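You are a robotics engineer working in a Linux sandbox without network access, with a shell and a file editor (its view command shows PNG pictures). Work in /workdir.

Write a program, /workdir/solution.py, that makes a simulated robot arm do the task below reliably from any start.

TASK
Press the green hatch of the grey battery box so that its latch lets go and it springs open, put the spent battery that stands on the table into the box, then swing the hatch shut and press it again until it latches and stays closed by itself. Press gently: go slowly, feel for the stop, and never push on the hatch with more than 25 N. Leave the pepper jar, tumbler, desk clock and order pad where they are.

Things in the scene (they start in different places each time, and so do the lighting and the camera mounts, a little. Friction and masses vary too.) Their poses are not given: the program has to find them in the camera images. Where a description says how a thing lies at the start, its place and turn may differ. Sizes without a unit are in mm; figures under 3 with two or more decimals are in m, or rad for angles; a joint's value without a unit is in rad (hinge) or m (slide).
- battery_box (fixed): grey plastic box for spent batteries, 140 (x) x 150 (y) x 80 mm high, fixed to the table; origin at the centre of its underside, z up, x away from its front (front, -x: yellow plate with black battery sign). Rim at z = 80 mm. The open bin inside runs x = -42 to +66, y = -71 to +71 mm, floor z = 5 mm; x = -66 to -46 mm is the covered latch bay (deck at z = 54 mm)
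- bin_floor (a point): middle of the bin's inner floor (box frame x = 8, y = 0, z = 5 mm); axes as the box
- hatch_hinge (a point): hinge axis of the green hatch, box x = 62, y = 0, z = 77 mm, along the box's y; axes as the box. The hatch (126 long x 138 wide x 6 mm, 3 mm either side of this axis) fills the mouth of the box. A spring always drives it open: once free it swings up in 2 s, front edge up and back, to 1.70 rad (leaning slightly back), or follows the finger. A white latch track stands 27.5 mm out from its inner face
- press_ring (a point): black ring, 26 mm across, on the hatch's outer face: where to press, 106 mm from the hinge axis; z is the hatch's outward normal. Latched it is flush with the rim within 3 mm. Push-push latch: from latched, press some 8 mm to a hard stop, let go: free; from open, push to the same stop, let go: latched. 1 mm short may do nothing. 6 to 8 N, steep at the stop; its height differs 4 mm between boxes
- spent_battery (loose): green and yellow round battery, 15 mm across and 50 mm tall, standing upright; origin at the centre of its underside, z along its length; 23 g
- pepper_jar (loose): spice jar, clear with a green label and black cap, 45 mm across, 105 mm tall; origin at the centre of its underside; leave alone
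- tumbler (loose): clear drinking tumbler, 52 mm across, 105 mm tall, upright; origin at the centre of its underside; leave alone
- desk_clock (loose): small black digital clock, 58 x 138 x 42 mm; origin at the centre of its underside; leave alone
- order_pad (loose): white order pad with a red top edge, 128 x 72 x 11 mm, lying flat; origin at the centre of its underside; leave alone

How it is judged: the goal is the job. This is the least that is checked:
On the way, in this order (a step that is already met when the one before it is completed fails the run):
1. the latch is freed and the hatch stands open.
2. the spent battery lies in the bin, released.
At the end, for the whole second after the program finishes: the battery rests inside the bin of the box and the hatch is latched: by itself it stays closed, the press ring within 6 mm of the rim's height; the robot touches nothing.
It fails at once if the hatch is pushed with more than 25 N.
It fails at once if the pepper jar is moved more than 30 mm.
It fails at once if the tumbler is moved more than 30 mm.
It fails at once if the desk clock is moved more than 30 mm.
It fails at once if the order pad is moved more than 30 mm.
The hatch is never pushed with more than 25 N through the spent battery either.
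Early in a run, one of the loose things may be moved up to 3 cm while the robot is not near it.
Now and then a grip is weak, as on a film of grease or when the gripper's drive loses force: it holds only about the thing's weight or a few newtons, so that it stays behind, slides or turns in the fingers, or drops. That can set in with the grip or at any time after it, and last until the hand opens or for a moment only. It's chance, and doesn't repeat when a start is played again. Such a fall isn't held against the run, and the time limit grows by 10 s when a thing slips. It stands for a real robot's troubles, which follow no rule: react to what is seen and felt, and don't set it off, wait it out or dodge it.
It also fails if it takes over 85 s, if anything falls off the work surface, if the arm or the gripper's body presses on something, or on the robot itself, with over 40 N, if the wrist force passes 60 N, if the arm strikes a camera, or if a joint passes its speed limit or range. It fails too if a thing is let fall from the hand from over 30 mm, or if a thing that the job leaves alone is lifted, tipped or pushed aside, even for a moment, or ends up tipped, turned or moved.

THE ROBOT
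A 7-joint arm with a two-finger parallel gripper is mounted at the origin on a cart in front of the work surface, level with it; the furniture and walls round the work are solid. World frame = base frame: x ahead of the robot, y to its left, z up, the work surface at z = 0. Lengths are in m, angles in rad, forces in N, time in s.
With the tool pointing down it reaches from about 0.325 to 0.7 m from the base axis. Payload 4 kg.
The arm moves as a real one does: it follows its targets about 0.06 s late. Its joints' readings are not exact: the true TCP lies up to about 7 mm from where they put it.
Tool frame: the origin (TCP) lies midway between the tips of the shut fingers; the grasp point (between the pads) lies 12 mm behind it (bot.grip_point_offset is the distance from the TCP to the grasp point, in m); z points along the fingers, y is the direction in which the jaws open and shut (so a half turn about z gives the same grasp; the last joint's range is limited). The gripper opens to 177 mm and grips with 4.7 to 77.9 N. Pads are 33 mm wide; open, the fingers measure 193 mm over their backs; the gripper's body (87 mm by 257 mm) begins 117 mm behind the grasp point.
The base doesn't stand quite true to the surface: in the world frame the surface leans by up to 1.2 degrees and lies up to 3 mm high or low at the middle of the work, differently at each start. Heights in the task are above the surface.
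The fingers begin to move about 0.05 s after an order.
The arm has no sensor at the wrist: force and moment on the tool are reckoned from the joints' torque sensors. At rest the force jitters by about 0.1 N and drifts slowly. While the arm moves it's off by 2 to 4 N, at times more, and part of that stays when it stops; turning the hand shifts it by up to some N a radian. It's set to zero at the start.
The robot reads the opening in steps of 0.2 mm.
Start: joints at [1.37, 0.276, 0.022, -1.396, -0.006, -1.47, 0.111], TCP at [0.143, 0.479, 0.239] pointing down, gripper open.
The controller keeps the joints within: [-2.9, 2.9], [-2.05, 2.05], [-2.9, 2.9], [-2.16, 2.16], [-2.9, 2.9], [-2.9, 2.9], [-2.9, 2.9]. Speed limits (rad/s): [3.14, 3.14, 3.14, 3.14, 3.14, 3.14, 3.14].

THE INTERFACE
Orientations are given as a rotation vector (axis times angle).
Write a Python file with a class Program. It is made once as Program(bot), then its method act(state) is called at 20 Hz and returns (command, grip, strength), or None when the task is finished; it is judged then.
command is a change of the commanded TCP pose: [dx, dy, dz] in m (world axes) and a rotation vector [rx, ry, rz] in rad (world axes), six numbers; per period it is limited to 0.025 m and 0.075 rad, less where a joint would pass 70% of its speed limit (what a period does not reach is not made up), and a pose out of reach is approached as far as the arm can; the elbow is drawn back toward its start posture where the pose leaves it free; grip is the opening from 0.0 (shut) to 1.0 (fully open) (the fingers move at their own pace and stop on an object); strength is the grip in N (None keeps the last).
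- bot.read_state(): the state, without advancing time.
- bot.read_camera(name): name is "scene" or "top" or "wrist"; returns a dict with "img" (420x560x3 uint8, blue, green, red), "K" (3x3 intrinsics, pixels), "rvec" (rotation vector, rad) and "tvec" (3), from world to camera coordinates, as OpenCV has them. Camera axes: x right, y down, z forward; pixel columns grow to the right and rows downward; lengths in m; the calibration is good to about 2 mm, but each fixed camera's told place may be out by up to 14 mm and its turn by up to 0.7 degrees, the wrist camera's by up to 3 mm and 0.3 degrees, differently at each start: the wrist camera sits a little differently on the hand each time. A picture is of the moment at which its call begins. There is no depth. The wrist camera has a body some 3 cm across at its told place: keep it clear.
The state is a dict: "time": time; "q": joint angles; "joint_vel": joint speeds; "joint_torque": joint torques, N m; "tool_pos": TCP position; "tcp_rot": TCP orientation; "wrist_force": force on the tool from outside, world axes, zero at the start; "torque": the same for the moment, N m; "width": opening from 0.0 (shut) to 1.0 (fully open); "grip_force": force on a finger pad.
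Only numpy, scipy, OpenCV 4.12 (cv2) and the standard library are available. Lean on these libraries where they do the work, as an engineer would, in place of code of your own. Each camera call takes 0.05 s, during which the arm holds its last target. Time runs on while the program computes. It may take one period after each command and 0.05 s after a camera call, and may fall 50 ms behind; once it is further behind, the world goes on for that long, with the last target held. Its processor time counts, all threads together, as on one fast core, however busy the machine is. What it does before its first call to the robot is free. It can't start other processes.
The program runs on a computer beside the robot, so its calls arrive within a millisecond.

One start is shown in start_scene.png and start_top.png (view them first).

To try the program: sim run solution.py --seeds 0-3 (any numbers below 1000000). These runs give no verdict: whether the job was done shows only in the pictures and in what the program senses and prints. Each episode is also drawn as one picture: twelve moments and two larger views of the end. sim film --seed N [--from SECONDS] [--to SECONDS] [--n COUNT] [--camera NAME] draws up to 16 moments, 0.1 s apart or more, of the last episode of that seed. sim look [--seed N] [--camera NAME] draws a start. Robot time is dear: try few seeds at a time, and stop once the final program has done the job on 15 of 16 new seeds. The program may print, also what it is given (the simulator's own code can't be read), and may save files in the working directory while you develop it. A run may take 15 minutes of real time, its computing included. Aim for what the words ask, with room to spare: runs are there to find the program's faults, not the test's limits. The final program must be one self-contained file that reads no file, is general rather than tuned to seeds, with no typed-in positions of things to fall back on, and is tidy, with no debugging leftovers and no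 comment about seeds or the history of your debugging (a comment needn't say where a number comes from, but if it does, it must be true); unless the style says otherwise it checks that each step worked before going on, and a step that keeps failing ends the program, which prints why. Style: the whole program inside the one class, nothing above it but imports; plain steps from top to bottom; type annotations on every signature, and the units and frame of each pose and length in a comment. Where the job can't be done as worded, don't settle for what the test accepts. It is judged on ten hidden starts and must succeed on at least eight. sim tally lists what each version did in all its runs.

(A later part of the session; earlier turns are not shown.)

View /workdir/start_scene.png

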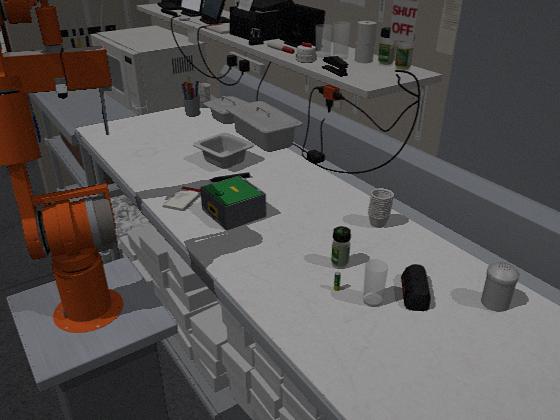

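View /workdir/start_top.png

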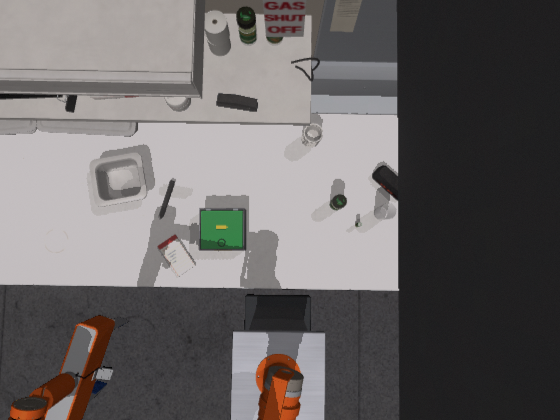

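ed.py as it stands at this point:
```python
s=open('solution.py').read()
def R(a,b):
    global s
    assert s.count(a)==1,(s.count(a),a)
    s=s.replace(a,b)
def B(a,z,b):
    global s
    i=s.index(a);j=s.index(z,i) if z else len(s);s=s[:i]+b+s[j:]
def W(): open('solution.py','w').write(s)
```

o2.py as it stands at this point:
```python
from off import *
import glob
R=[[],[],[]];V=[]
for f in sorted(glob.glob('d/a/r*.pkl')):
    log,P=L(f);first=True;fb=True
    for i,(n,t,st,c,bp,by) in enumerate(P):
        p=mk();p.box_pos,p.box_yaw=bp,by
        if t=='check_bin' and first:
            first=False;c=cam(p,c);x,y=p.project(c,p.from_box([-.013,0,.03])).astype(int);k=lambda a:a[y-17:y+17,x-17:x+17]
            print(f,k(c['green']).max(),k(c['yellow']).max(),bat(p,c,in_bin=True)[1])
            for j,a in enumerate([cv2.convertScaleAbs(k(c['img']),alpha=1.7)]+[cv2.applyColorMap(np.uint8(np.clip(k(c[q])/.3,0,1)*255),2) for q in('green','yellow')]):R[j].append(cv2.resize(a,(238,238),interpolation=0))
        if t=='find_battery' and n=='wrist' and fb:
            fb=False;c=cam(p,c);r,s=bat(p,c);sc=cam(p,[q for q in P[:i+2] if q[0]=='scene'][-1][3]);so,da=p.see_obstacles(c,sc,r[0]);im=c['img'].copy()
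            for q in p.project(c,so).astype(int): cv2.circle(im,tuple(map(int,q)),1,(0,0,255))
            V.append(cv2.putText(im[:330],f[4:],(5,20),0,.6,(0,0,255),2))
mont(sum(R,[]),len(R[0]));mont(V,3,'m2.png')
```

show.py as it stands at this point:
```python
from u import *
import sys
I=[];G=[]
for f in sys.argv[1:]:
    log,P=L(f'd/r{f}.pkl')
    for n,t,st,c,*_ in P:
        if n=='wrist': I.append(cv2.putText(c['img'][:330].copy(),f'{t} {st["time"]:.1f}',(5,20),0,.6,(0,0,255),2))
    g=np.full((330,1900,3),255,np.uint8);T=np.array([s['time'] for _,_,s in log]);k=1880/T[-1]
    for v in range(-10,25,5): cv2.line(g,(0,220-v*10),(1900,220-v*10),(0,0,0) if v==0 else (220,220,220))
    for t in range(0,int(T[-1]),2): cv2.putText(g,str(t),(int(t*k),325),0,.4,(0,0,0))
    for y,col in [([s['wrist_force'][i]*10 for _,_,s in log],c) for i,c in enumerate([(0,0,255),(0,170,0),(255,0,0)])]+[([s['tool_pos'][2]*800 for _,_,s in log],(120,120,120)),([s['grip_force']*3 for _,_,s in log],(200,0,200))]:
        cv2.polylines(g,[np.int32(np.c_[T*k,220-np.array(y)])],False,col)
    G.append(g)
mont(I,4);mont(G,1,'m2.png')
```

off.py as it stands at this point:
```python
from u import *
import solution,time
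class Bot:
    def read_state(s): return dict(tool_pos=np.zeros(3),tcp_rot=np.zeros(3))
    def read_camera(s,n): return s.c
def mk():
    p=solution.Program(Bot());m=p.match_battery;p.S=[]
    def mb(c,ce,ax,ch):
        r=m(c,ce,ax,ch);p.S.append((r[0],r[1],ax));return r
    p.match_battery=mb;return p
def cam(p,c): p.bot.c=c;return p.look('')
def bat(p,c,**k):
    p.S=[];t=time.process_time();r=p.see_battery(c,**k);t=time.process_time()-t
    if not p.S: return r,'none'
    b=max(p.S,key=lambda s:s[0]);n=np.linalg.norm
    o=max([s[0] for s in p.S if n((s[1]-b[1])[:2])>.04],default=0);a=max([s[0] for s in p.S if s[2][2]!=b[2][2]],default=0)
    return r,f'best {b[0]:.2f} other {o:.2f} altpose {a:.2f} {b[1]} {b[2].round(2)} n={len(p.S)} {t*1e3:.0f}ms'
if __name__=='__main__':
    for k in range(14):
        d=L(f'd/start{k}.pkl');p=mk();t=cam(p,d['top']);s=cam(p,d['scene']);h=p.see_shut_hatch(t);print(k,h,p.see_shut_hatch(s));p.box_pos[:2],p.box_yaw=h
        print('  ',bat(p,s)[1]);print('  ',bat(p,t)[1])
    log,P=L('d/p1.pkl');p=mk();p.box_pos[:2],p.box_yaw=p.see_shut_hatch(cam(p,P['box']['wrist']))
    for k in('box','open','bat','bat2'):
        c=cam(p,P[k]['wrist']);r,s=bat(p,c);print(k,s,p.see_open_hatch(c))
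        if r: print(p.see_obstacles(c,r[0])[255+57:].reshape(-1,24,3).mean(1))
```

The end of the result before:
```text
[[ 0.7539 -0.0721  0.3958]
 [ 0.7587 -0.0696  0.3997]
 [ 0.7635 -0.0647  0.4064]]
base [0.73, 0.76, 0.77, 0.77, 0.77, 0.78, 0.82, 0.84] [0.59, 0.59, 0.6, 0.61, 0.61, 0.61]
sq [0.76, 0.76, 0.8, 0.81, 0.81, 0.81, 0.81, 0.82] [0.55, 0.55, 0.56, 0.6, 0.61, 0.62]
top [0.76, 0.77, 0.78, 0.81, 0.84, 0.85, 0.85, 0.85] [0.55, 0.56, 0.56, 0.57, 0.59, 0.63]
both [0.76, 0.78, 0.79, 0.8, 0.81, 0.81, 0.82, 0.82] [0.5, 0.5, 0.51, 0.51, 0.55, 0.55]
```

```bash
cd /workdir; python3 - <<'E'
from ed import *
R('''        camera["yellow"] = (np.minimum(red, green) - blue - 2 * (green - red).clip(0)).clip(0)
''','''        yellow = (np.minimum(red, green) - blue - 2 * (green - red).clip(0)).clip(0)
        # Shadows can be yellowish too, so wide and faint patches are suppressed.
        camera["yellow"] = cv2.morphologyEx(yellow, cv2.MORPH_TOPHAT, np.ones((21, 21))) ** 2
''')
R('np.minimum(camera["yellow"], cv2','np.minimum(np.sqrt(camera["yellow"]), cv2')
R("best, found = 0.7,","best, found = 0.66,")
R("""        for _ in range(4):
            if scores.max()""","""        scores[np.hypot(*np.meshgrid(steps, steps)) < radius + self.RADIUS] = 0
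        for _ in range(3):
            if scores.max()""")
R("[..., 0] < 2 * radius] = 0","[..., 0] < 3 * radius] = 0")
R("""        shelf = [[0.76, y, 0.39] for y in np.arange(-0.07, 0.5, 0.01)]  # front edge of the wall shelf
""","""        shelf = [self.SHELF + run * way for way in np.eye(3)[:2] for run in np.arange(0.0, 0.6, 0.01)]
""")
R("""    def __init__""","""    # Fixed furniture that bounds the room for the hand, in m, world frame.
    SHELF = np.array([0.757, -0.072, 0.39])  # corner of the wall shelf, which runs on in +x and +y
    TURN_X = 0.60  # greatest x of the TCP at which the hand can turn freely in front of the shelf

    def __init__""")
R("distance - 0.09, 0.38, 0.64)","distance - 0.09, 0.38, self.TURN_X)")
R("""        seen = [self.see_battery(self.look(name))""","""        height = self.TRAVEL + self.box_pos[2]  # m, world z
        yield from self.withdraw(height)
        seen = [self.see_battery(self.look(name))""")
R("""            view = [reach * np.cos(yaw), reach * np.sin(yaw), self.TRAVEL + self.box_pos[2]]
            yield from self.move([self.above(self.pos, view[2]), view], self.hand(yaw))
""","""            yield from self.move([[reach * np.cos(yaw), reach * np.sin(yaw), height]], self.hand(yaw))
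""")
R("(-0.1, -0.5, -0.9, 0.3)","(-0.6, -0.2, 0.3)")
R("""        path = [self.above(battery[0], self.pos[2]), self.above(battery[0], self.HOVER)]
        yield from self.move(path, self.hand(yaw))
""","""        yield from self.move([[min(battery[0][0], self.TURN_X), battery[0][1], self.pos[2]]], self.hand(yaw))
        path = [self.above(battery[0], self.pos[2]), self.above(battery[0], self.HOVER)]  # m, world
        yield from self.move(path, self.rot, 0.18)
""")
R("""        yield from self.move([[*grasp[:2], self.HOVER], self.above(grasp, self.CARRY)], self.rot, 0.14)
""","""        yield from self.move([[*grasp[:2], self.HOVER]], self.rot, 0.12)
""")
B("    def carry(","        yield from self.settle()\n        return self.holding()",'''    def withdraw(self, height: float) -> Generator:
        """Rises to height (m, world z) and backs away from the shelf to where the hand can turn."""
        top = self.above(self.pos, height)  # m, world
        yield from self.move([top, [min(top[0], self.TURN_X), top[1], height]], self.rot, 0.2)

    def carry(self) -> Generator[np.ndarray, None, bool]:
        """Brings the battery over the bin. Returns whether it is still held."""
        over = -0.013  # m, box x: the fingers clear the front wall, the body the latch track
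        side = np.copysign(0.13, self.to_box(self.pos)[1])  # m, box y: the fingers clear the hatch
        # Stay low and come in from the side, unless the way leads from behind the open hatch.
        x, y, _ = self.to_box(np.array([self.pos, np.minimum(self.pos, [self.TURN_X, np.inf, np.inf])])).T
        behind = np.any((x > 0.03) & (abs(y) < abs(side)))
        height = self.TRAVEL + self.LENGTH if behind else self.CARRY  # m above the table
        yield from self.withdraw(height)
        path = self.from_box([[over, side, height], [over, 0.0, height]])  # m, world
        yield from self.move(path, self.hand(self.box_yaw), 0.2)
        yield from self.move([self.from_box([over, 0.0, self.HOVER])], self.rot, 0.15)
''')
W()
E
python3 o2.py; cat solution.py hooks.txt > dev.py; sim run dev.py --seeds 7; sim run dev.py --seeds 2
cat > inj.txt <<'E'

Dev=Program
class Program(Dev):
    """Development only: lets go once during the carry to exercise the recovery."""
    n=0
    def act(s,st):
        r=super().act(st)
        if s.tag=='carry': s.n+=1
        if r and AT<=s.n<AT+5 and s.tag=='carry': return r[0],.13,r[2]
        return r
E
(cat dev.py inj.txt; echo AT=2) > devd.py; sim run devd.py --seeds 8;(cat dev.py inj.txt; echo AT=28) > devd.py; sim run devd.py --seeds 11
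```

```text
d/a/r0.01051.pkl 0.33711743 0.22343831 best 0.88 other 0.00 altpose 0.43 [0.4013 0.1966 0.0228] [0. 0. 1.] n=5 13ms
d/a/r0.01467.pkl 0.32332838 0.19906285 best 0.89 other 0.00 altpose 0.43 [ 0.531  -0.0237  0.026 ] [0. 0. 1.] n=5 14ms
d/a/r0.01630.pkl 0.30747437 0.12565565 best 0.82 other 0.47 altpose 0.47 [0.3796 0.3032 0.0302] [0. 0. 1.] n=15 37ms
d/a/r0.02982.pkl 0.25924098 0.18036789 best 0.91 other 0.00 altpose 0.46 [0.603  0.1596 0.0339] [0. 0. 1.] n=5 13ms
d/a/r0.03008.pkl 0.1973958 0.06567254 best 0.82 other 0.61 altpose 0.61 [0.5288 0.0334 0.0343] [0. 0. 1.] n=20 52ms
d/a/r0.03031.pkl 0.11329055 0.033223197 best 0.81 other 0.00 altpose 0.41 [0.524  0.1285 0.0315] [0. 0. 1.] n=5 13ms
d/a/r0.03472.pkl 0.27497733 0.16200878 best 0.89 other 0.00 altpose 0.44 [0.4891 0.0782 0.0286] [0. 0. 1.] n=5 14ms
seed 7: ran (47.12 s, 0.57 s of it while the program computed)
  peaks (forces smoothed over 0.04 s; joint_speed as a share of its limit): {'wrist_N': 14.48, 'joint_speed': 0.32}
  printed:
    8.6 feel True [0.3748 0.2586 0.076 ] [-3.2 -5.2 13.5] box [0.401  0.2552 0.    ]
    13.2 bat scene  0.86 [ 0.5214 -0.2713  0.025 ] [0. 0. 1.]
    13.2 bat top  0.79 [ 0.535  -0.2716  0.025 ] [0. 0. 1.]
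    15.6 bat wrist  0.81 [ 0.5362 -0.267   0.025 ] [0. 0. 1.]
    15.6 yaw -1.76 [ 0.6402 -0.171 ] [ 0.5122 -0.339 ] [ 0.4202 -0.131 ]
    19.1 bat wrist  0.69 [ 0.537  -0.2671  0.025 ] [0. 0. 1.]
    30.0 feel True [0.3891 0.2581 0.0356] [-1.8 -1.5  7.7] box [0.401  0.2552 0.0017]
    33.0 bat wrist {'in_bin': True} 0.86 [0.3883 0.258  0.0317] [0. 0. 1.]
    41.4 feel True [0.3746 0.2624 0.076 ] [-0.3 -4.4 13.4] box [0.401  0.2552 0.0017]
    Done: the battery was seen in the bin and the hatch stays shut.
    d/r-0.00407.pkl
seed 7 drawn, picture: /workdir/pics/film_24_7.png
1 run
seed 2: ran (46.45 s, 0.45 s of it while the program computed)
  peaks (forces smoothed over 0.04 s; joint_speed as a share of its limit): {'wrist_N': 16.7, 'joint_speed': 0.45}
  printed:
    9.3 feel True [0.4756 0.0834 0.0729] [-5.1 -1.6 13.8] box [0.502  0.0769 0.    ]
    13.9 bat scene  0.82 [ 0.7115 -0.1159  0.025 ] [0. 0. 1.]
    13.9 bat top  0.65
    15.4 bat wrist  0.85 [ 0.7187 -0.1267  0.025 ] [0. 0. 1.]
    15.4 yaw -1.57 [ 0.8267 -0.0907]
    19.5 bat wrist  0.79 [ 0.7192 -0.1231  0.025 ] [0. 0. 1.]
    29.6 feel True [0.4902 0.0803 0.0306] [-2.  -1.9  6.3] box [ 0.502   0.0769 -0.0014]
    32.6 bat wrist {'in_bin': True} 0.89 [0.4898 0.0796 0.0286] [0. 0. 1.]
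    40.8 feel True [0.4753 0.0849 0.0728] [-1.7 -1.  12.4] box [ 0.502   0.0769 -0.0014]
    Done: the battery was seen in the bin and the hatch stays shut.
    d/r0.03472.pkl
seed 2 drawn, picture: /workdir/pics/film_25_2.png
1 run
seed 8: ran (63.28 s, 0.72 s of it while the program computed)
  peaks (forces smoothed over 0.04 s; joint_speed as a share of its limit): {'wrist_N': 15.39, 'joint_speed': 0.3}
  printed:
    8.3 feel True [0.3667 0.2985 0.0745] [-5.   1.4 11.3] box [0.3936 0.3041 0.    ]
    12.8 bat scene  0.91 [ 0.6283 -0.1503  0.025 ] [0. 0. 1.]
    12.8 bat top  0.75 [ 0.6134 -0.1511  0.025 ] [0. 0. 1.]
    15.1 bat wrist  0.78 [ 0.6168 -0.1404  0.025 ] [0. 0. 1.]
    15.1 yaw -0.22
    17.5 bat wrist  0.82 [ 0.6156 -0.1396  0.025 ] [0. 0. 1.]
    The battery slipped out on the way: looking for it again.
    26.5 bat wrist {'in_bin': True} 0.48
    27.9 bat wrist {'in_bin': True} 0
    28.2 bat scene  0.87 [ 0.6006 -0.1187  0.0075] [-0.5    0.866  0.   ]
    28.2 bat top  0.9 [ 0.5889 -0.1164  0.0075] [-0.5    0.866  0.   ]
    29.9 bat wrist  0.88 [ 0.5927 -0.104   0.0075] [-0.5    0.866  0.   ]
    29.9 yaw -1.05 [ 0.4567 -0.172 ]
    32.9 bat wrist  0.83 [ 0.5938 -0.1043  0.0075] [-0.5    0.866  0.   ]
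    32.9 yaw -1.05 [ 0.4567 -0.172 ]
    36.8 feel True [ 0.5913 -0.0999 -0.0012] [2.  6.1 7.2] box [0.3936 0.3041 0.0002]
    46.3 feel False [0.3815 0.3026 0.0179] [-0.1  5.4 -2.3] box [0.3936 0.3041 0.0002]
    49.4 bat wrist {'in_bin': True} 0.89 [0.3892 0.3045 0.0127] [-0.9659 -0.2588  0.    ]
    57.6 feel True [0.3653 0.2996 0.0743] [-3.   0.5 13.3] box [0.3936 0.3041 0.0002]
    Done: the battery was seen in the bin and the hatch stays shut.
    d/r0.01630.pkl
seed 8 drawn, picture: /workdir/pics/film_26_8.png
1 run
seed 11: ran (63.61 s, 0.46 s of it while the program computed)
  peaks (forces smoothed over 0.04 s; joint_speed as a share of its limit): {'wrist_N': 15.76, 'joint_speed': 0.5}
  printed:
    9.6 feel True [0.3893 0.2003 0.0671] [-5.6 -0.4 14.5] box [0.4156 0.1927 0.    ]
    14.2 bat scene  0.84 [ 0.4612 -0.2521  0.025 ] [0. 0. 1.]
    14.2 bat top  0.75 [ 0.465  -0.2433  0.025 ] [0. 0. 1.]
    16.2 bat wrist  0.81 [ 0.4845 -0.2406  0.025 ] [0. 0. 1.]
    16.2 yaw -0.46 [ 0.5925 -0.2166]
    18.6 bat wrist  0.81 [ 0.4838 -0.2396  0.025 ] [0. 0. 1.]
    The battery slipped out on the way: looking for it again.
    27.4 bat wrist {'in_bin': True} 0
    28.8 bat wrist {'in_bin': True} 0
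    29.1 bat scene  0.78 [ 0.3952 -0.0306  0.0075] [0. 1. 0.]
    29.1 bat top  0.89 [ 0.4018 -0.0148  0.0075] [0. 1. 0.]
    30.3 bat wrist  0.87 [ 0.42   -0.0084  0.0075] [0. 1. 0.]
    30.3 yaw 1.57 [0.476  0.1236]
    33.5 bat wrist  0.85 [ 0.4238 -0.0105  0.0075] [0. 1. 0.]
    33.5 yaw 1.57 [0.476  0.1236]
    37.3 feel True [ 0.4234 -0.0159 -0.0038] [-1.1  0.6 11.8] box [ 0.4156  0.1927 -0.0072]
    46.5 feel False [0.403  0.1962 0.0097] [0.7 0.3 1.8] box [ 0.4156  0.1927 -0.0072]
    49.6 bat wrist {'in_bin': True} 0.93 [0.4046 0.1952 0.0053] [ 0.9659 -0.2588  0.    ]
    57.9 feel True [0.389  0.2025 0.0669] [-3.2  0.8 16.3] box [ 0.4156  0.1927 -0.0072]
    Done: the battery was seen in the bin and the hatch stays shut.
    d/r0.01051.pkl
seed 11 drawn, picture: /workdir/pics/film_27_11.png
1 run
```

```bash
cd /workdir; python3 show.py -0.00407 0.03472 0.01630 0.01051; python3 - <<'E'
from off import *
I=[]
for f in ('-0.00407','0.03472','0.01051'):
  for n,t,st,c,bp,by in L(f'd/r{f}.pkl')[1]:
    if t=='pick':
        p=mk();p.box_pos,p.box_yaw=bp,by;c=cam(p,c);r,s=bat(p,c);print(s);x,y=p.project(c,r[0]).astype(int);k=lambda a:a[y-28:y+28,x-28:x+28]
        I+=[c['img'][:336,120:456]]+[cv2.resize(a,(336,336),interpolation=0) for a in [k(c['img'])]+[cv2.applyColorMap(np.uint8(k(c[q])/k(c[q]).max()*255),2) for q in('green','yellow')]]
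mont(I,4)
E
```

View /workdir/m.png

View /workdir/m2.png

```text
best 0.69 other 0.42 altpose 0.42 [ 0.537  -0.2671  0.025 ] [0. 0. 1.] n=50 259ms
best 0.79 other 0.53 altpose 0.53 [ 0.7192 -0.1231  0.025 ] [0. 0. 1.] n=50 221ms
best 0.81 other 0.41 altpose 0.41 [ 0.4838 -0.2396  0.025 ] [0. 0. 1.] n=20 84ms
best 0.85 other 0.00 altpose 0.35 [ 0.4238 -0.0105  0.0075] [0. 1. 0.] n=5 22ms
```

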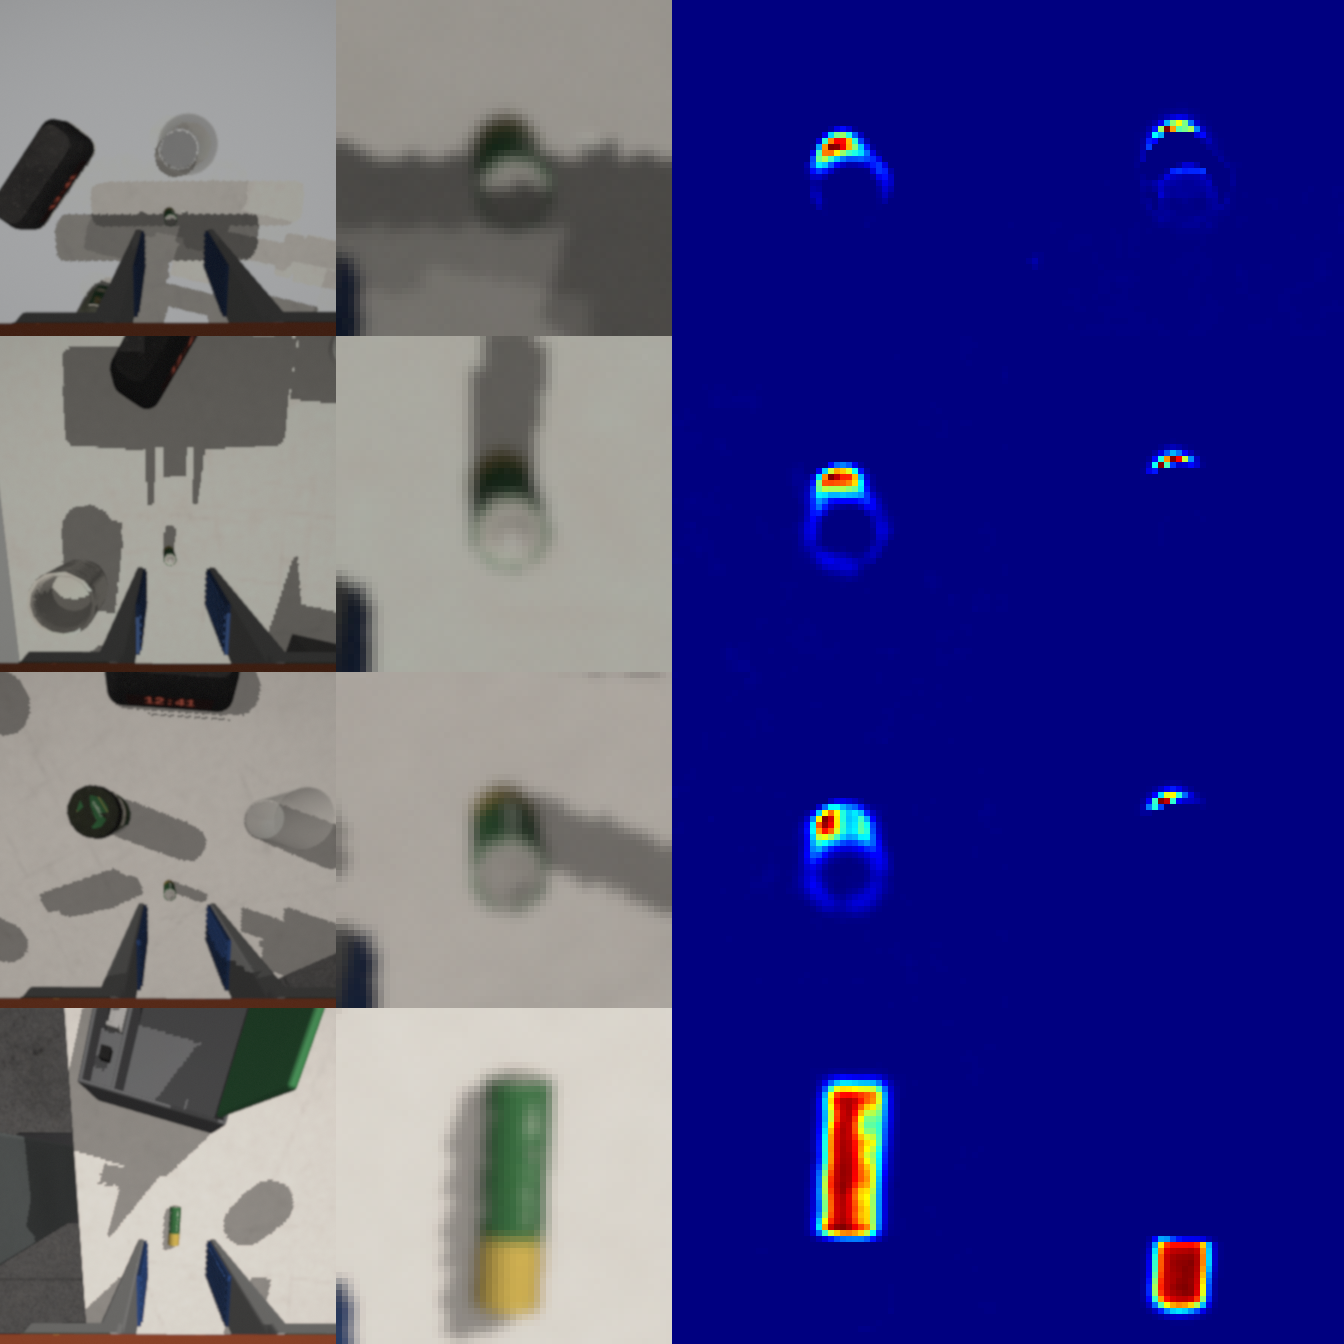

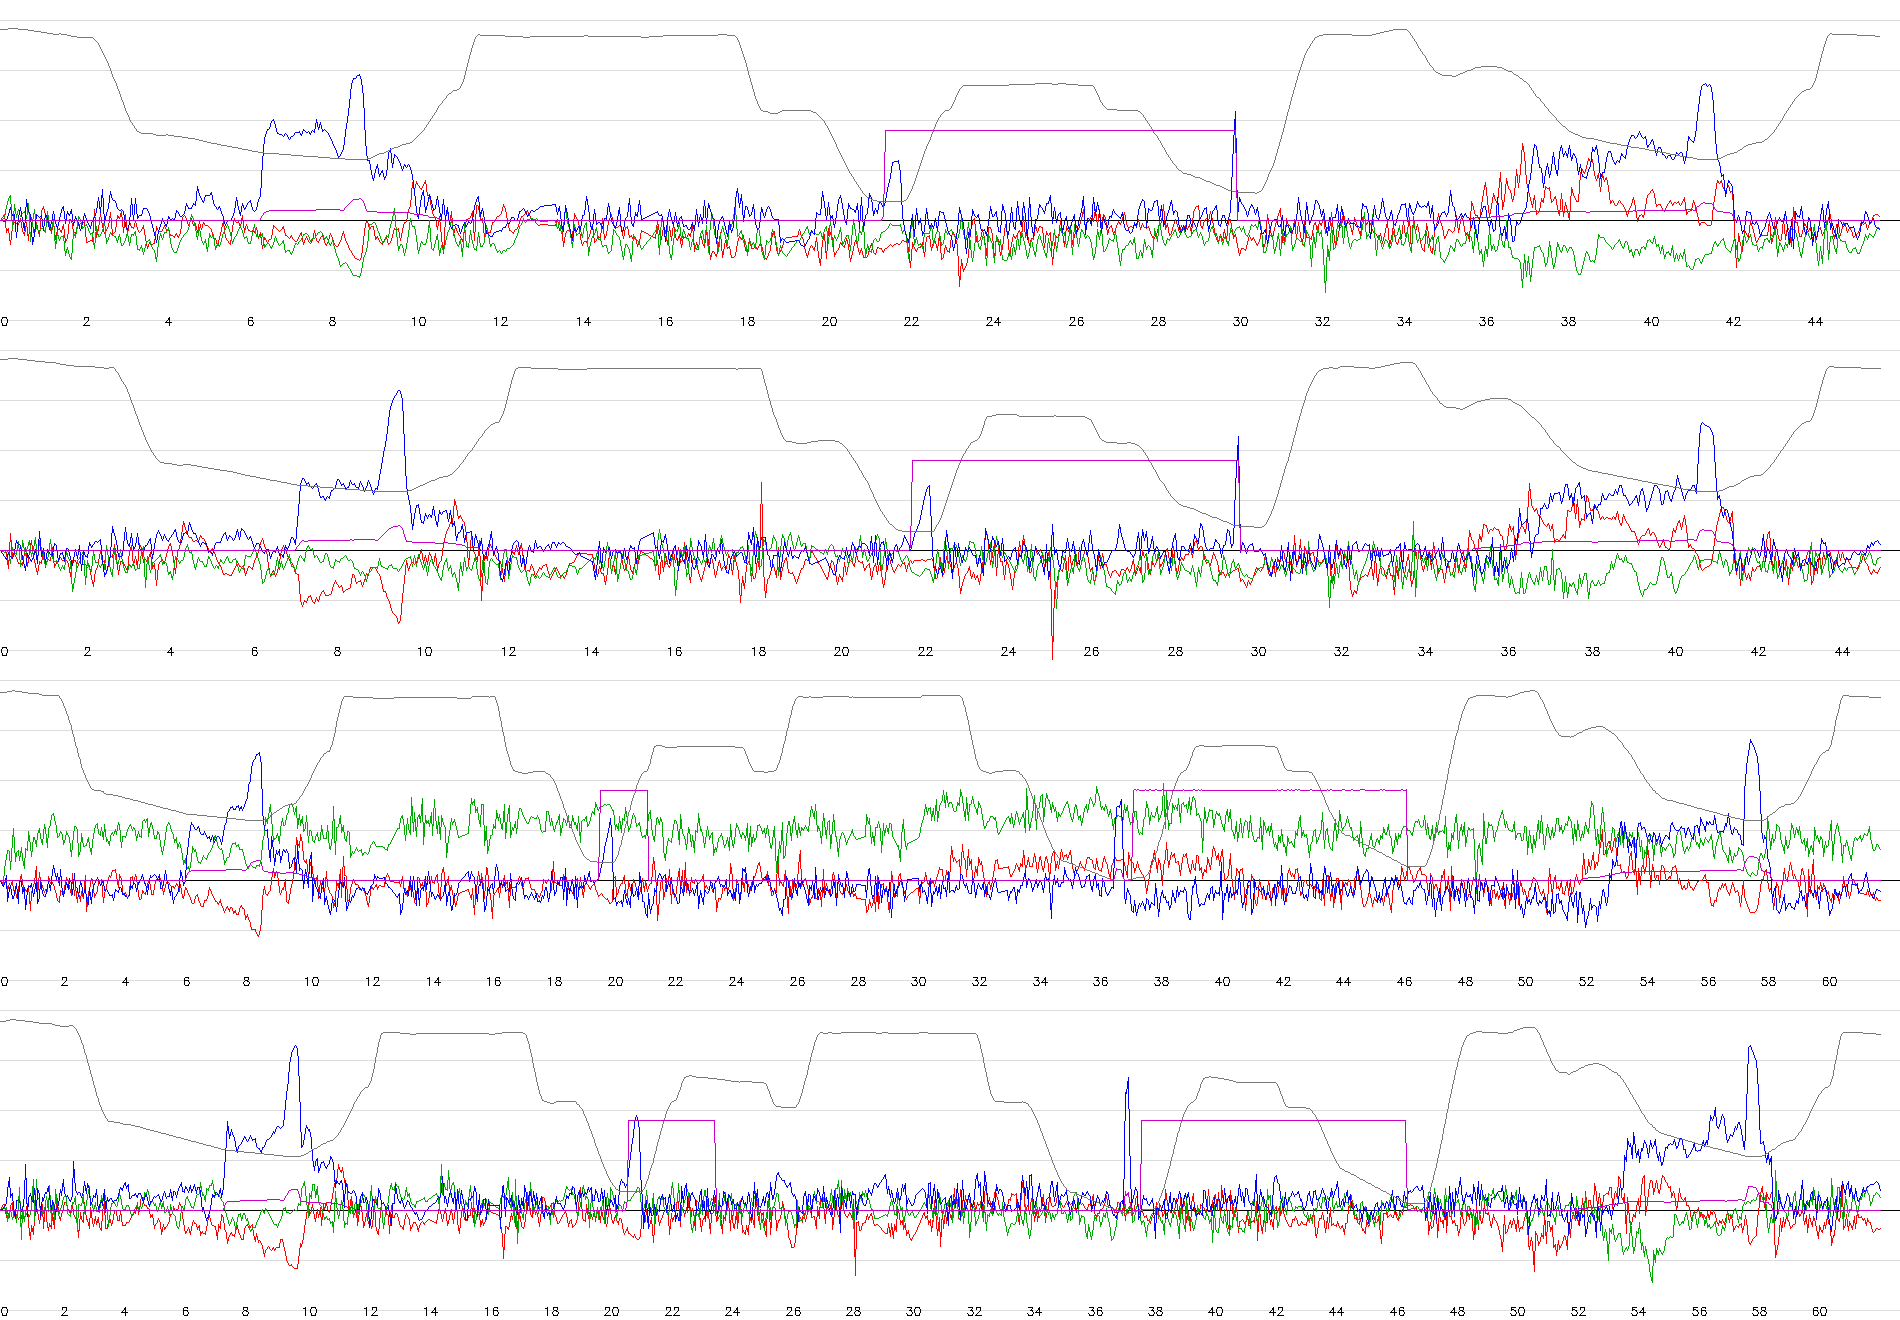

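```bash
cd /workdir; mkdir -p d/b; mv d/r*.pkl d/b; python3 - <<'E'
from ed import *
R('''        battery = self.see_battery(self.look("wrist"))
        if battery is None or np.linalg.norm((battery[0] - self.pos)[:2]) > 0.02:
            return False
        centre, axis = battery
        standing = axis[2] > 0.5
        if standing:
            grasp = np.array([*centre[:2], 0.022])  # m, world
        else:
            # Gripped just behind its middle, so that its end will clear the bin's front wall.
            yaw = self.choose_yaw(battery, obstacles)
            grasp = np.array([*centre[:2], 0.022]) - self.hand(yaw).apply([0.005, 0.0, 0.0])
        yield from self.move([[*grasp[:2], self.HOVER]], self.hand(yaw))
''','''        # A last look from close by confirms that it is still there, and refines its place.
        score, centre = self.match_battery(self.look("wrist"), *battery, self.CHANNELS)
        if score < 0.48:
            return False
        standing = battery[1][2] > 0.5
        grasp = np.array([*centre[:2], 0.022])  # m, world
        if not standing:
            # Gripped just behind its middle, so that its end will clear the bin's front wall.
            grasp -= self.rot.apply([0.005, 0.0, 0.0])
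        yield from self.move([[*grasp[:2], self.HOVER]], self.rot)
''')
R('''channels = ("green", "yellow") if in_bin else ("green", "yellow", "dark")''','channels = self.CHANNELS[:2] if in_bin else self.CHANNELS')
R("    PERIOD = 0.05  # s\n",'    PERIOD = 0.05  # s\n    CHANNELS = ("green", "yellow", "dark")  # the maps made of every picture\n')
B("        share = np.linspace(0.0, 1.0, int(duration","            if self.state[\"wrist_force\"][2] - unloaded",'''        count = int(duration / self.PERIOD)
        share = (np.arange(1, count + 3) / count).clip(max=1.0)
        share = share**2 * (3 - 2 * share)
        track = np.column_stack([np.interp(share * along[-1], along, column) for column in points.T])
        track = ndimage.uniform_filter1d(track, 5, axis=0, mode="nearest")  # rounds the corners
        turning = Slerp([0.0, 1.0], Rotation.concatenate([self.rot, rot]))
        unloaded = self.state["wrist_force"][2]  # N
        for pos, s in zip(track, share):
            yield self.command(pos, turning(s))
''')
R("points = np.vstack([self.pos, *path])\n","points = np.vstack([self.pos, *path])  # m, world\n")
R("[x, y, 0.055]","[x, y, 0.058]");R("feel_down(0.039, 0.02, 4.0)","feel_down(0.042, 0.018, 5.0)")
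R("        bottom = self.pos[2] - depth\n","        bottom = self.pos[2] - depth  # m, world z\n")
R("        edge = np.linspace(-1.0, 1.0, 15)\n","        # Rim, hatch and latch track in m, box frame; shelf in m, world frame.\n        edge = np.linspace(-1.0, 1.0, 15)\n")
R("self.box_pos[2] + self.RIM)\n","self.box_pos[2] + self.RIM)  # m, world\n")
R("        feet = self.unproject(","        # Where the battery's yellow foot may be (m, world), the likeliest first.\n        feet = self.unproject(")
R("        shares = []\n","        shares = []  # of sample points (m, box) on the open and on the shut hatch\n")
R("        x, y, _ = self.to_box(np.array([self.pos, np.minimum(self.pos, [self.TURN_X, np.inf, np.inf])])).T\n","        backed = [min(self.pos[0], self.TURN_X), *self.pos[1:]]  # m, world\n        x, y, _ = self.to_box(np.array([self.pos, backed])).T  # m, box\n")
R("    The steps are generators","    A battery pose is a pair: its centre (m, world) and its unit axis from foot to cap (world).\n    The steps are generators")
R("np.sin(turns)]) @ across\n","np.sin(turns)]) @ across  # m, world axes\n")
R("        hand = self.hand(self.box_yaw, self.PRESS_TILT)\n        for force","        hand = self.hand(self.box_yaw, self.PRESS_TILT)  # tool to world\n        for force")
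R("        hand = self.hand(self.box_yaw, self.PRESS_TILT)\n        return","        hand = self.hand(self.box_yaw, self.PRESS_TILT)  # tool to world\n        return")
R("pressing = self.hand(self.box_yaw, self.PRESS_TILT)\n","pressing = self.hand(self.box_yaw, self.PRESS_TILT)  # tool to world\n")
R("# the long body parallel to the wall shelf","# tool to world, the body parallel to the shelf")
R("# Heights of the TCP in m above the table.","# Heights of the TCP in m above the table (world z, or box z over the box).")
W()
E
python3 - <<'E'
from off import *
import glob
for f in sorted(glob.glob('d/[ab]/r*.pkl')):
  for n,t,st,c,bp,by in L(f)[1]:
    p=mk();p.box_pos,p.box_yaw=bp,by
    if n=='wrist' and t=='find_battery': b=bat(p,cam(p,c))[0]
    if t=='pick':
        c=cam(p,c);s,ce=p.match_battery(c,*b,p.CHANNELS)
        print(f,round(s,2),(ce-b[0])*1e3,(ce-bat(p,c)[0][0])*1e3,'absent:',round(max(p.match_battery(c,b[0]+d,b[1],p.CHANNELS)[0] for d in ([.03,0,0],[0,.03,0],[-.03,0,0],[0,-.03,0])),2))
E
cat solution.py hooks.txt > dev.py; (cat dev.py inj.txt; echo AT=52) > devd.py; sim run devd.py --seeds 3
```

```text
d/a/r0.01051.pkl 0.82 [-1.0751  0.5174  0.    ] [-0.0229 -0.8714  0.    ] absent: 0.2
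d/a/r0.01467.pkl 0.81 [-2.1642  0.9661  0.    ] [-0.739 -0.085  0.   ] absent: 0.12
d/a/r0.01630.pkl 0.81 [-0.9075  1.3876  0.    ] [0.2748 0.6114 0.    ] absent: 0.22
d/a/r0.02982.pkl 0.83 [ 0.9497  2.4879 -0.    ] [-0.7805  0.0994 -0.    ] absent: 0.13
d/a/r0.03008.pkl 0.87 [-2.2418 -1.396   0.    ] [-0.5687 -0.1664  0.    ] absent: 0.29
d/a/r0.03031.pkl 0.89 [-2.3571 -2.9351  0.    ] [-0.9849 -0.2638  0.    ] absent: 0.24
d/a/r0.03472.pkl 0.82 [-0.3774 -2.5893  0.    ] [ 0.2886 -0.6795  0.    ] absent: 0.22
d/b/r-0.00407.pkl 0.67 [1.3662 0.9578 0.    ] [0.5502 1.0455 0.    ] absent: 0.17
d/b/r0.01051.pkl 0.82 [-1.0746  0.5228  0.    ] [-0.3585 -0.4306  0.    ] absent: 0.17
d/b/r0.01051.pkl 0.85 [ 3.6721 -1.2473  0.    ] [-0.0854  0.9155  0.    ] absent: 0.19
d/b/r0.01630.pkl 0.81 [-0.9066  1.3903  0.    ] [0.2849 0.6619 0.    ] absent: 0.28
d/b/r0.01630.pkl 0.83 [1.0598 0.6143 0.    ] [-0.0203  0.9413  0.    ] absent: 0.22
d/b/r0.03472.pkl 0.78 [1.1501 3.5817 0.    ] [0.6661 0.0361 0.    ] absent: 0.26
seed 3: ran (41.76 s, 0.21 s of it while the program computed)
  peaks (forces smoothed over 0.04 s; joint_speed as a share of its limit): {'wrist_N': 13.57, 'joint_speed': 0.35}
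  printed:
    10.3 feel True [ 0.5155 -0.0266  0.0704] [-3.3 -1.9  9.5] box [ 0.5426 -0.025   0.    ]
    15.2 bat scene  0.85 [ 0.6603 -0.2379  0.025 ] [0. 0. 1.]
    15.2 bat top  0.83 [ 0.6697 -0.2502  0.025 ] [0. 0. 1.]
    16.4 bat wrist  0.84 [ 0.6759 -0.2326  0.025 ] [0. 0. 1.]
    16.4 yaw -0.53
    The battery slipped out on the way: looking for it again.
    27.4 bat wrist {'in_bin': True} 0.89 [ 0.5095 -0.066   0.0086] [-0. -1.  0.]
    35.9 feel True [ 0.5148 -0.0274  0.0703] [ 1.9  2.4 10.6] box [ 0.5426 -0.025  -0.0039]
    Done: the battery was seen in the bin and the hatch stays shut.
    d/r0.01467.pkl
seed 3 drawn, picture: /workdir/pics/film_28_3.png
1 run
```

```bash
cd /workdir; sim run solution.py --seeds 100-103; sed -n 60,300p solution.py; awk 'length>120' solution.py
```

```text
seed 100: ran (50.03 s, 0.38 s of it while the program computed)
  peaks (forces smoothed over 0.04 s; joint_speed as a share of its limit): {'wrist_N': 15.18, 'joint_speed': 0.34}
  printed:
    Done: the battery was seen in the bin and the hatch stays shut.
seed 101: ran (49.18 s, 0.38 s of it while the program computed)
  peaks (forces smoothed over 0.04 s; joint_speed as a share of its limit): {'wrist_N': 15.9, 'joint_speed': 0.38}
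  printed:
    Done: the battery was seen in the bin and the hatch stays shut.
seed 102: ran (47.23 s, 0.18 s of it while the program computed)
  peaks (forces smoothed over 0.04 s; joint_speed as a share of its limit): {'wrist_N': 14.91, 'joint_speed': 0.36}
  printed:
    Done: the battery was seen in the bin and the hatch stays shut.
seed 103: ran (48.13 s, 0.33 s of it while the program computed)
  peaks (forces smoothed over 0.04 s; joint_speed as a share of its limit): {'wrist_N': 13.87, 'joint_speed': 0.34}
  printed:
    Done: the battery was seen in the bin and the hatch stays shut.
seed 100 drawn, picture: /workdir/pics/film_32_100.png
seed 101 drawn, picture: /workdir/pics/film_32_101.png
seed 102 drawn, picture: /workdir/pics/film_32_102.png
seed 103 drawn, picture: /workdir/pics/film_32_103.png
4 run
    TURN_X = 0.60  # greatest x of the TCP at which the hand can turn freely in front of the shelf

    def __init__(self, bot: Any) -> None:
        self.bot = bot
        self.state = bot.read_state()
        self.pos = np.array(self.state["tool_pos"])  # m, world: where the TCP is meant to be
        self.rot = Rotation.from_rotvec(self.state["tcp_rot"])  # tool to world, likewise
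        self.opening = 0.0  # m between the pads, as ordered
        self.strength = 30.0  # N
        self.box_pos = np.zeros(3)  # m, world; measured by find_box and open_hatch
        self.box_yaw = 0.0  # rad about world z; measured by find_box
        self.steps = self.job()

    def act(self, state: dict) -> tuple[np.ndarray, float, float] | None:
        self.state = state
        try:
            command = next(self.steps, None)
        except RuntimeError as reason:
            print(f"Stopped at {state['time']:.1f} s: {reason}.")
            return None
        return None if command is None else (command, self.opening / self.SPAN, self.strength)

    # ---------------------------------------------------------------- the job

    def job(self) -> Generator:
        yield from self.find_box()
        yield from self.open_hatch()
        yield from self.bin_battery()
        yield from self.shut_hatch()
        print("Done: the battery was seen in the bin and the hatch stays shut.")

    def find_box(self) -> Generator:
        """Places the box roughly with a fixed camera, then exactly with the wrist camera."""
        for name in ("top", "scene"):
            rough = self.see_shut_hatch(self.look(name))
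            if rough is None:
                continue
            self.box_pos[:2], self.box_yaw = rough
            yield from self.view_box()
            exact = self.see_shut_hatch(self.look("wrist"))
            if exact is not None:
                self.box_pos[:2], self.box_yaw = exact
                return
        raise RuntimeError("the shut hatch of the battery box is not to be seen")

    def open_hatch(self) -> Generator:
        hand = self.hand(self.box_yaw, self.PRESS_TILT)  # tool to world
        for force in (12.0, 14.0, 15.0):  # N
            yield from self.move([self.over_ring(0.025)], hand, 0.12)
            yield from self.settle()
            yield from self.press(force)
            if self.see_open_hatch(self.look("wrist")):
                return
        raise RuntimeError("the hatch did not open after three presses")

    def bin_battery(self) -> Generator:
        for _ in range(5):
            battery, obstacles = yield from self.find_battery()
            if not (yield from self.pick(battery, obstacles)):
                print("The battery is not in the hand: looking for it again.")
                continue
            if (yield from self.carry()):
                yield from self.set_down()
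            else:
                print("The battery slipped out on the way: looking for it again.")
            if (yield from self.check_bin()):
                return
        raise RuntimeError("the battery is not in the bin after five tries")

    def shut_hatch(self) -> Generator:
        self.opening = 0.0
        leaning = self.hand(0.0, self.SWING_TILT)  # tool to world, the body parallel to the shelf
        pressing = self.hand(self.box_yaw, self.PRESS_TILT)  # tool to world
        # TCP path (m, world) that takes the heel round the hinge from behind the open hatch.
        angles = np.linspace(self.OPEN + 0.36, 0.26, 30)
        hands = Slerp([0, 29], Rotation.concatenate([leaning, pressing]))
        arc = [self.heel_at(self.on_hatch(a, self.RING), hands(i)) for i, a in enumerate(angles)]
        behind = self.heel_at([0.085, 0.0, self.TRAVEL], leaning)  # m, world
        for force in (7.0, 9.0, 10.0):  # N, on top of the spring that already loads the heel
            yield from self.move([behind], leaning)
            yield from self.move(arc[:1], leaning, 0.08)
            yield from self.move(arc + [self.over_ring(0.016)], pressing, 0.06)
            yield from self.press(force)
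            seen = self.see_shut_hatch(self.look("wrist"))
            if seen is not None and np.linalg.norm(seen[0] - self.box_pos[:2]) < 0.006:
                return
        raise RuntimeError("the hatch did not latch after three presses")

    # ---------------------------------------------------------------- parts of the steps

    def view_box(self, side: float = 0.0) -> Generator:
        """Holds the wrist camera over the box, shifted by side (m, along box y)."""
        yield from self.move([self.from_box([-0.06, side, self.TRAVEL])], self.hand(self.box_yaw))
        yield from self.wait(0.25)

    def press(self, force: float) -> Generator:
        """Presses the ring until the stop pushes back with force (N), then lets the hatch go."""
        if not (yield from self.feel_down(0.055, 0.010, force)):
            raise RuntimeError("no stop was felt under the press ring")
        heel = self.state["tool_pos"] + self.rot.apply(self.HEEL)  # m, world
        self.box_pos[2] = heel[2] - self.STOP
        yield from self.move([self.over_ring(0.012)], self.rot, 0.02)
        # A freed hatch follows the heel up and slides off it here (m, world).
        clear = self.heel_at(self.on_hatch(0.5, self.HATCH[0] + 0.045), self.rot)
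        yield from self.move([clear], self.rot, 0.08)
        yield from self.view_box()
        yield from self.wait(1.0)

    def find_battery(self) -> Generator[np.ndarray, None, tuple[tuple, tuple]]:
        """Returns the battery's pose and the obstacles round it, seen by the wrist camera."""
        height = self.TRAVEL + self.box_pos[2]  # m, world z
        yield from self.withdraw(height)
        seen = [self.see_battery(self.look(name)) for name in ("scene", "top")]
        # Places to inspect as (distance in m, bearing in rad) from the base axis:
        # where the fixed cameras see it, then a sweep over all of the table within reach.
        places = [(np.hypot(*s[0][:2]), np.arctan2(s[0][1], s[0][0])) for s in seen if s]
        places += [(0.62, bearing) for bearing in (-0.6, -0.2, 0.3)]
        for distance, bearing in places:
            # Stand off a little, so that the battery's coloured side shows.
            reach, yaw = np.clip(distance - 0.09, 0.38, self.TURN_X), bearing + 0.12 / distance
            yield from self.move([[reach * np.cos(yaw), reach * np.sin(yaw), height]], self.hand(yaw))
            yield from self.wait(0.25)
            camera = self.look("wrist")
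            battery = self.see_battery(camera)
            if battery is not None:
                return battery, self.see_obstacles(camera, self.look("scene"), battery[0])
        raise RuntimeError("the battery is not to be seen on the table within reach")

    def pick(self, battery: tuple, obstacles: tuple) -> Generator[np.ndarray, None, bool]:
        """Grips the battery, standing or lying, and lifts it. Returns whether it is held."""
        self.opening = self.GAP
        yaw = self.choose_yaw(battery, obstacles)
        yield from self.move([[min(battery[0][0], self.TURN_X), battery[0][1], self.pos[2]]], self.hand(yaw))
        path = [self.above(battery[0], self.pos[2]), self.above(battery[0], self.HOVER)]  # m, world
        yield from self.move(path, self.rot, 0.18)
        yield from self.settle()
        # A last look from close by confirms that it is still there, and refines its place.
        score, centre = self.match_battery(self.look("wrist"), *battery, self.CHANNELS)
        if score < 0.48:
            return False
        standing = battery[1][2] > 0.5
        grasp = np.array([*centre[:2], 0.022])  # m, world
        if not standing:
            # Gripped just behind its middle, so that its end will clear the bin's front wall.
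            grasp -= self.rot.apply([0.005, 0.0, 0.0])
        yield from self.move([[*grasp[:2], self.HOVER]], self.rot)
        arrived = yield from self.move([grasp], self.rot, 0.08, guard=9.0)
        if arrived:
            if not standing:
                yield from self.feel_down(0.04, 0.015, 5.0)
                yield from self.move([self.pos + [0.0, 0.0, 0.006]], self.rot)
            self.opening = 0.0
            yield from self.wait(0.6)
        yield from self.move([[*grasp[:2], self.HOVER]], self.rot, 0.12)
        return arrived and self.holding()

    def withdraw(self, height: float) -> Generator:
        """Rises to height (m, world z) and backs away from the shelf to where the hand can turn."""
        top = self.above(self.pos, height)  # m, world
        yield from self.move([top, [min(top[0], self.TURN_X), top[1], height]], self.rot, 0.2)

    def carry(self) -> Generator[np.ndarray, None, bool]:
        """Brings the battery over the bin. Returns whether it is still held."""
        over = -0.013  # m, box x: the fingers clear the front wall, the body the latch track
        side = np.copysign(0.13, self.to_box(self.pos)[1])  # m, box y: the fingers clear the hatch
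        # Stay low and come in from the side, unless the way leads from behind the open hatch.
        backed = [min(self.pos[0], self.TURN_X), *self.pos[1:]]  # m, world
        x, y, _ = self.to_box(np.array([self.pos, backed])).T  # m, box
        behind = np.any((x > 0.03) & (abs(y) < abs(side)))
        height = self.TRAVEL + self.LENGTH if behind else self.CARRY  # m above the table
        yield from self.withdraw(height)
        path = self.from_box([[over, side, height], [over, 0.0, height]])  # m, world
        yield from self.move(path, self.hand(self.box_yaw), 0.2)
        yield from self.move([self.from_box([over, 0.0, self.HOVER])], self.rot, 0.15)
        yield from self.settle()
        return self.holding()

    def set_down(self) -> Generator:
        """Lowers the battery to the bin's floor, lets go and withdraws."""
        x, y, _ = self.to_box(self.pos)  # m, box
        if not (yield from self.move([self.from_box([x, y, 0.058])], self.rot, 0.07, guard=9.0)):
            raise RuntimeError("something blocks the way down into the bin")
        yield from self.feel_down(0.042, 0.018, 5.0)
        self.opening = self.GAP
        yield from self.wait(0.5)
        yield from self.move([self.from_box([x, y, self.TRAVEL])], self.rot, 0.15)

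    def check_bin(self) -> Generator[np.ndarray, None, bool]:
        """Looks into the bin from either side. Returns whether the battery is there."""
        for side in (0.11, -0.11):  # m, box y
            yield from self.view_box(side)
            if self.see_battery(self.look("wrist"), in_bin=True) is not None:
                return True
        return False

    def holding(self) -> bool:
        return abs(self.state["width"] * self.SPAN - 2 * self.RADIUS) < 0.005

    def choose_yaw(self, battery: tuple, obstacles: tuple) -> float:
        """The turn of the hand (rad about world z) that grips the battery with room all round."""
        centre, axis = battery
        bearing = np.arctan2(centre[1], centre[0])
        if axis[2] > 0.5:
            yaws = bearing + np.linspace(-1.6, 1.6, 33)
        else:
            yaws = np.arctan2(axis[1], axis[0]) + np.pi * np.arange(-2, 3)
            yaws = yaws[abs(yaws - bearing) < 2.0]
        solid, dark = (np.array([self.room(points, centre, yaw) for yaw in yaws]) for points in obstacles)
        merit = solid + 0.4 * dark.clip(max=0.02) - 0.003 * abs(yaws - bearing)
        if solid.max() < 0.002:
            raise RuntimeError("there is no room to grip the battery without touching other things")
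        return float(yaws[np.argmax(np.where(solid < 0.002, -np.inf, merit))])

    def room(self, points: np.ndarray, centre: np.ndarray, yaw: float) -> float:
        """Clearance (m, up to 0.04) of points from a hand that grips at centre (both m, world)."""
        x, y, _ = self.hand(yaw).as_matrix().T @ (points - centre).T  # m, tool
        least = 0.04
        for back, front, half, underside in self.PARTS:
            gaps = np.hypot(np.maximum(back - x, x - front).clip(0), (abs(y) - half).clip(0))
            least = gaps[points[:, 2] > underside - 0.01].min(initial=least)
        return least

    # ---------------------------------------------------------------- motion

    def command(self, pos: np.ndarray, rot: Rotation) -> np.ndarray:
        """The command that takes the target to pos (m, world) and rot (tool to world)."""
        change = np.concatenate([pos - self.pos, (rot * self.rot.inv()).as_rotvec()])
        self.pos, self.rot = pos, rot
        return change

    def wait(self, seconds: float) -> Generator:
        for _ in range(round(seconds / self.PERIOD)):
            yield np.zeros(6)

    def move(
        self, path: Sequence | np.ndarray, rot: Rotation, speed: float = 0.25, guard: float = np.inf
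    ) -> Generator[np.ndarray, None, bool]:
        """Eases the TCP through path (m, world) at a mean speed (m/s) while turning to rot.

        Stops and returns False if the upward force on the hand grows by more than guard (N).
        """
```

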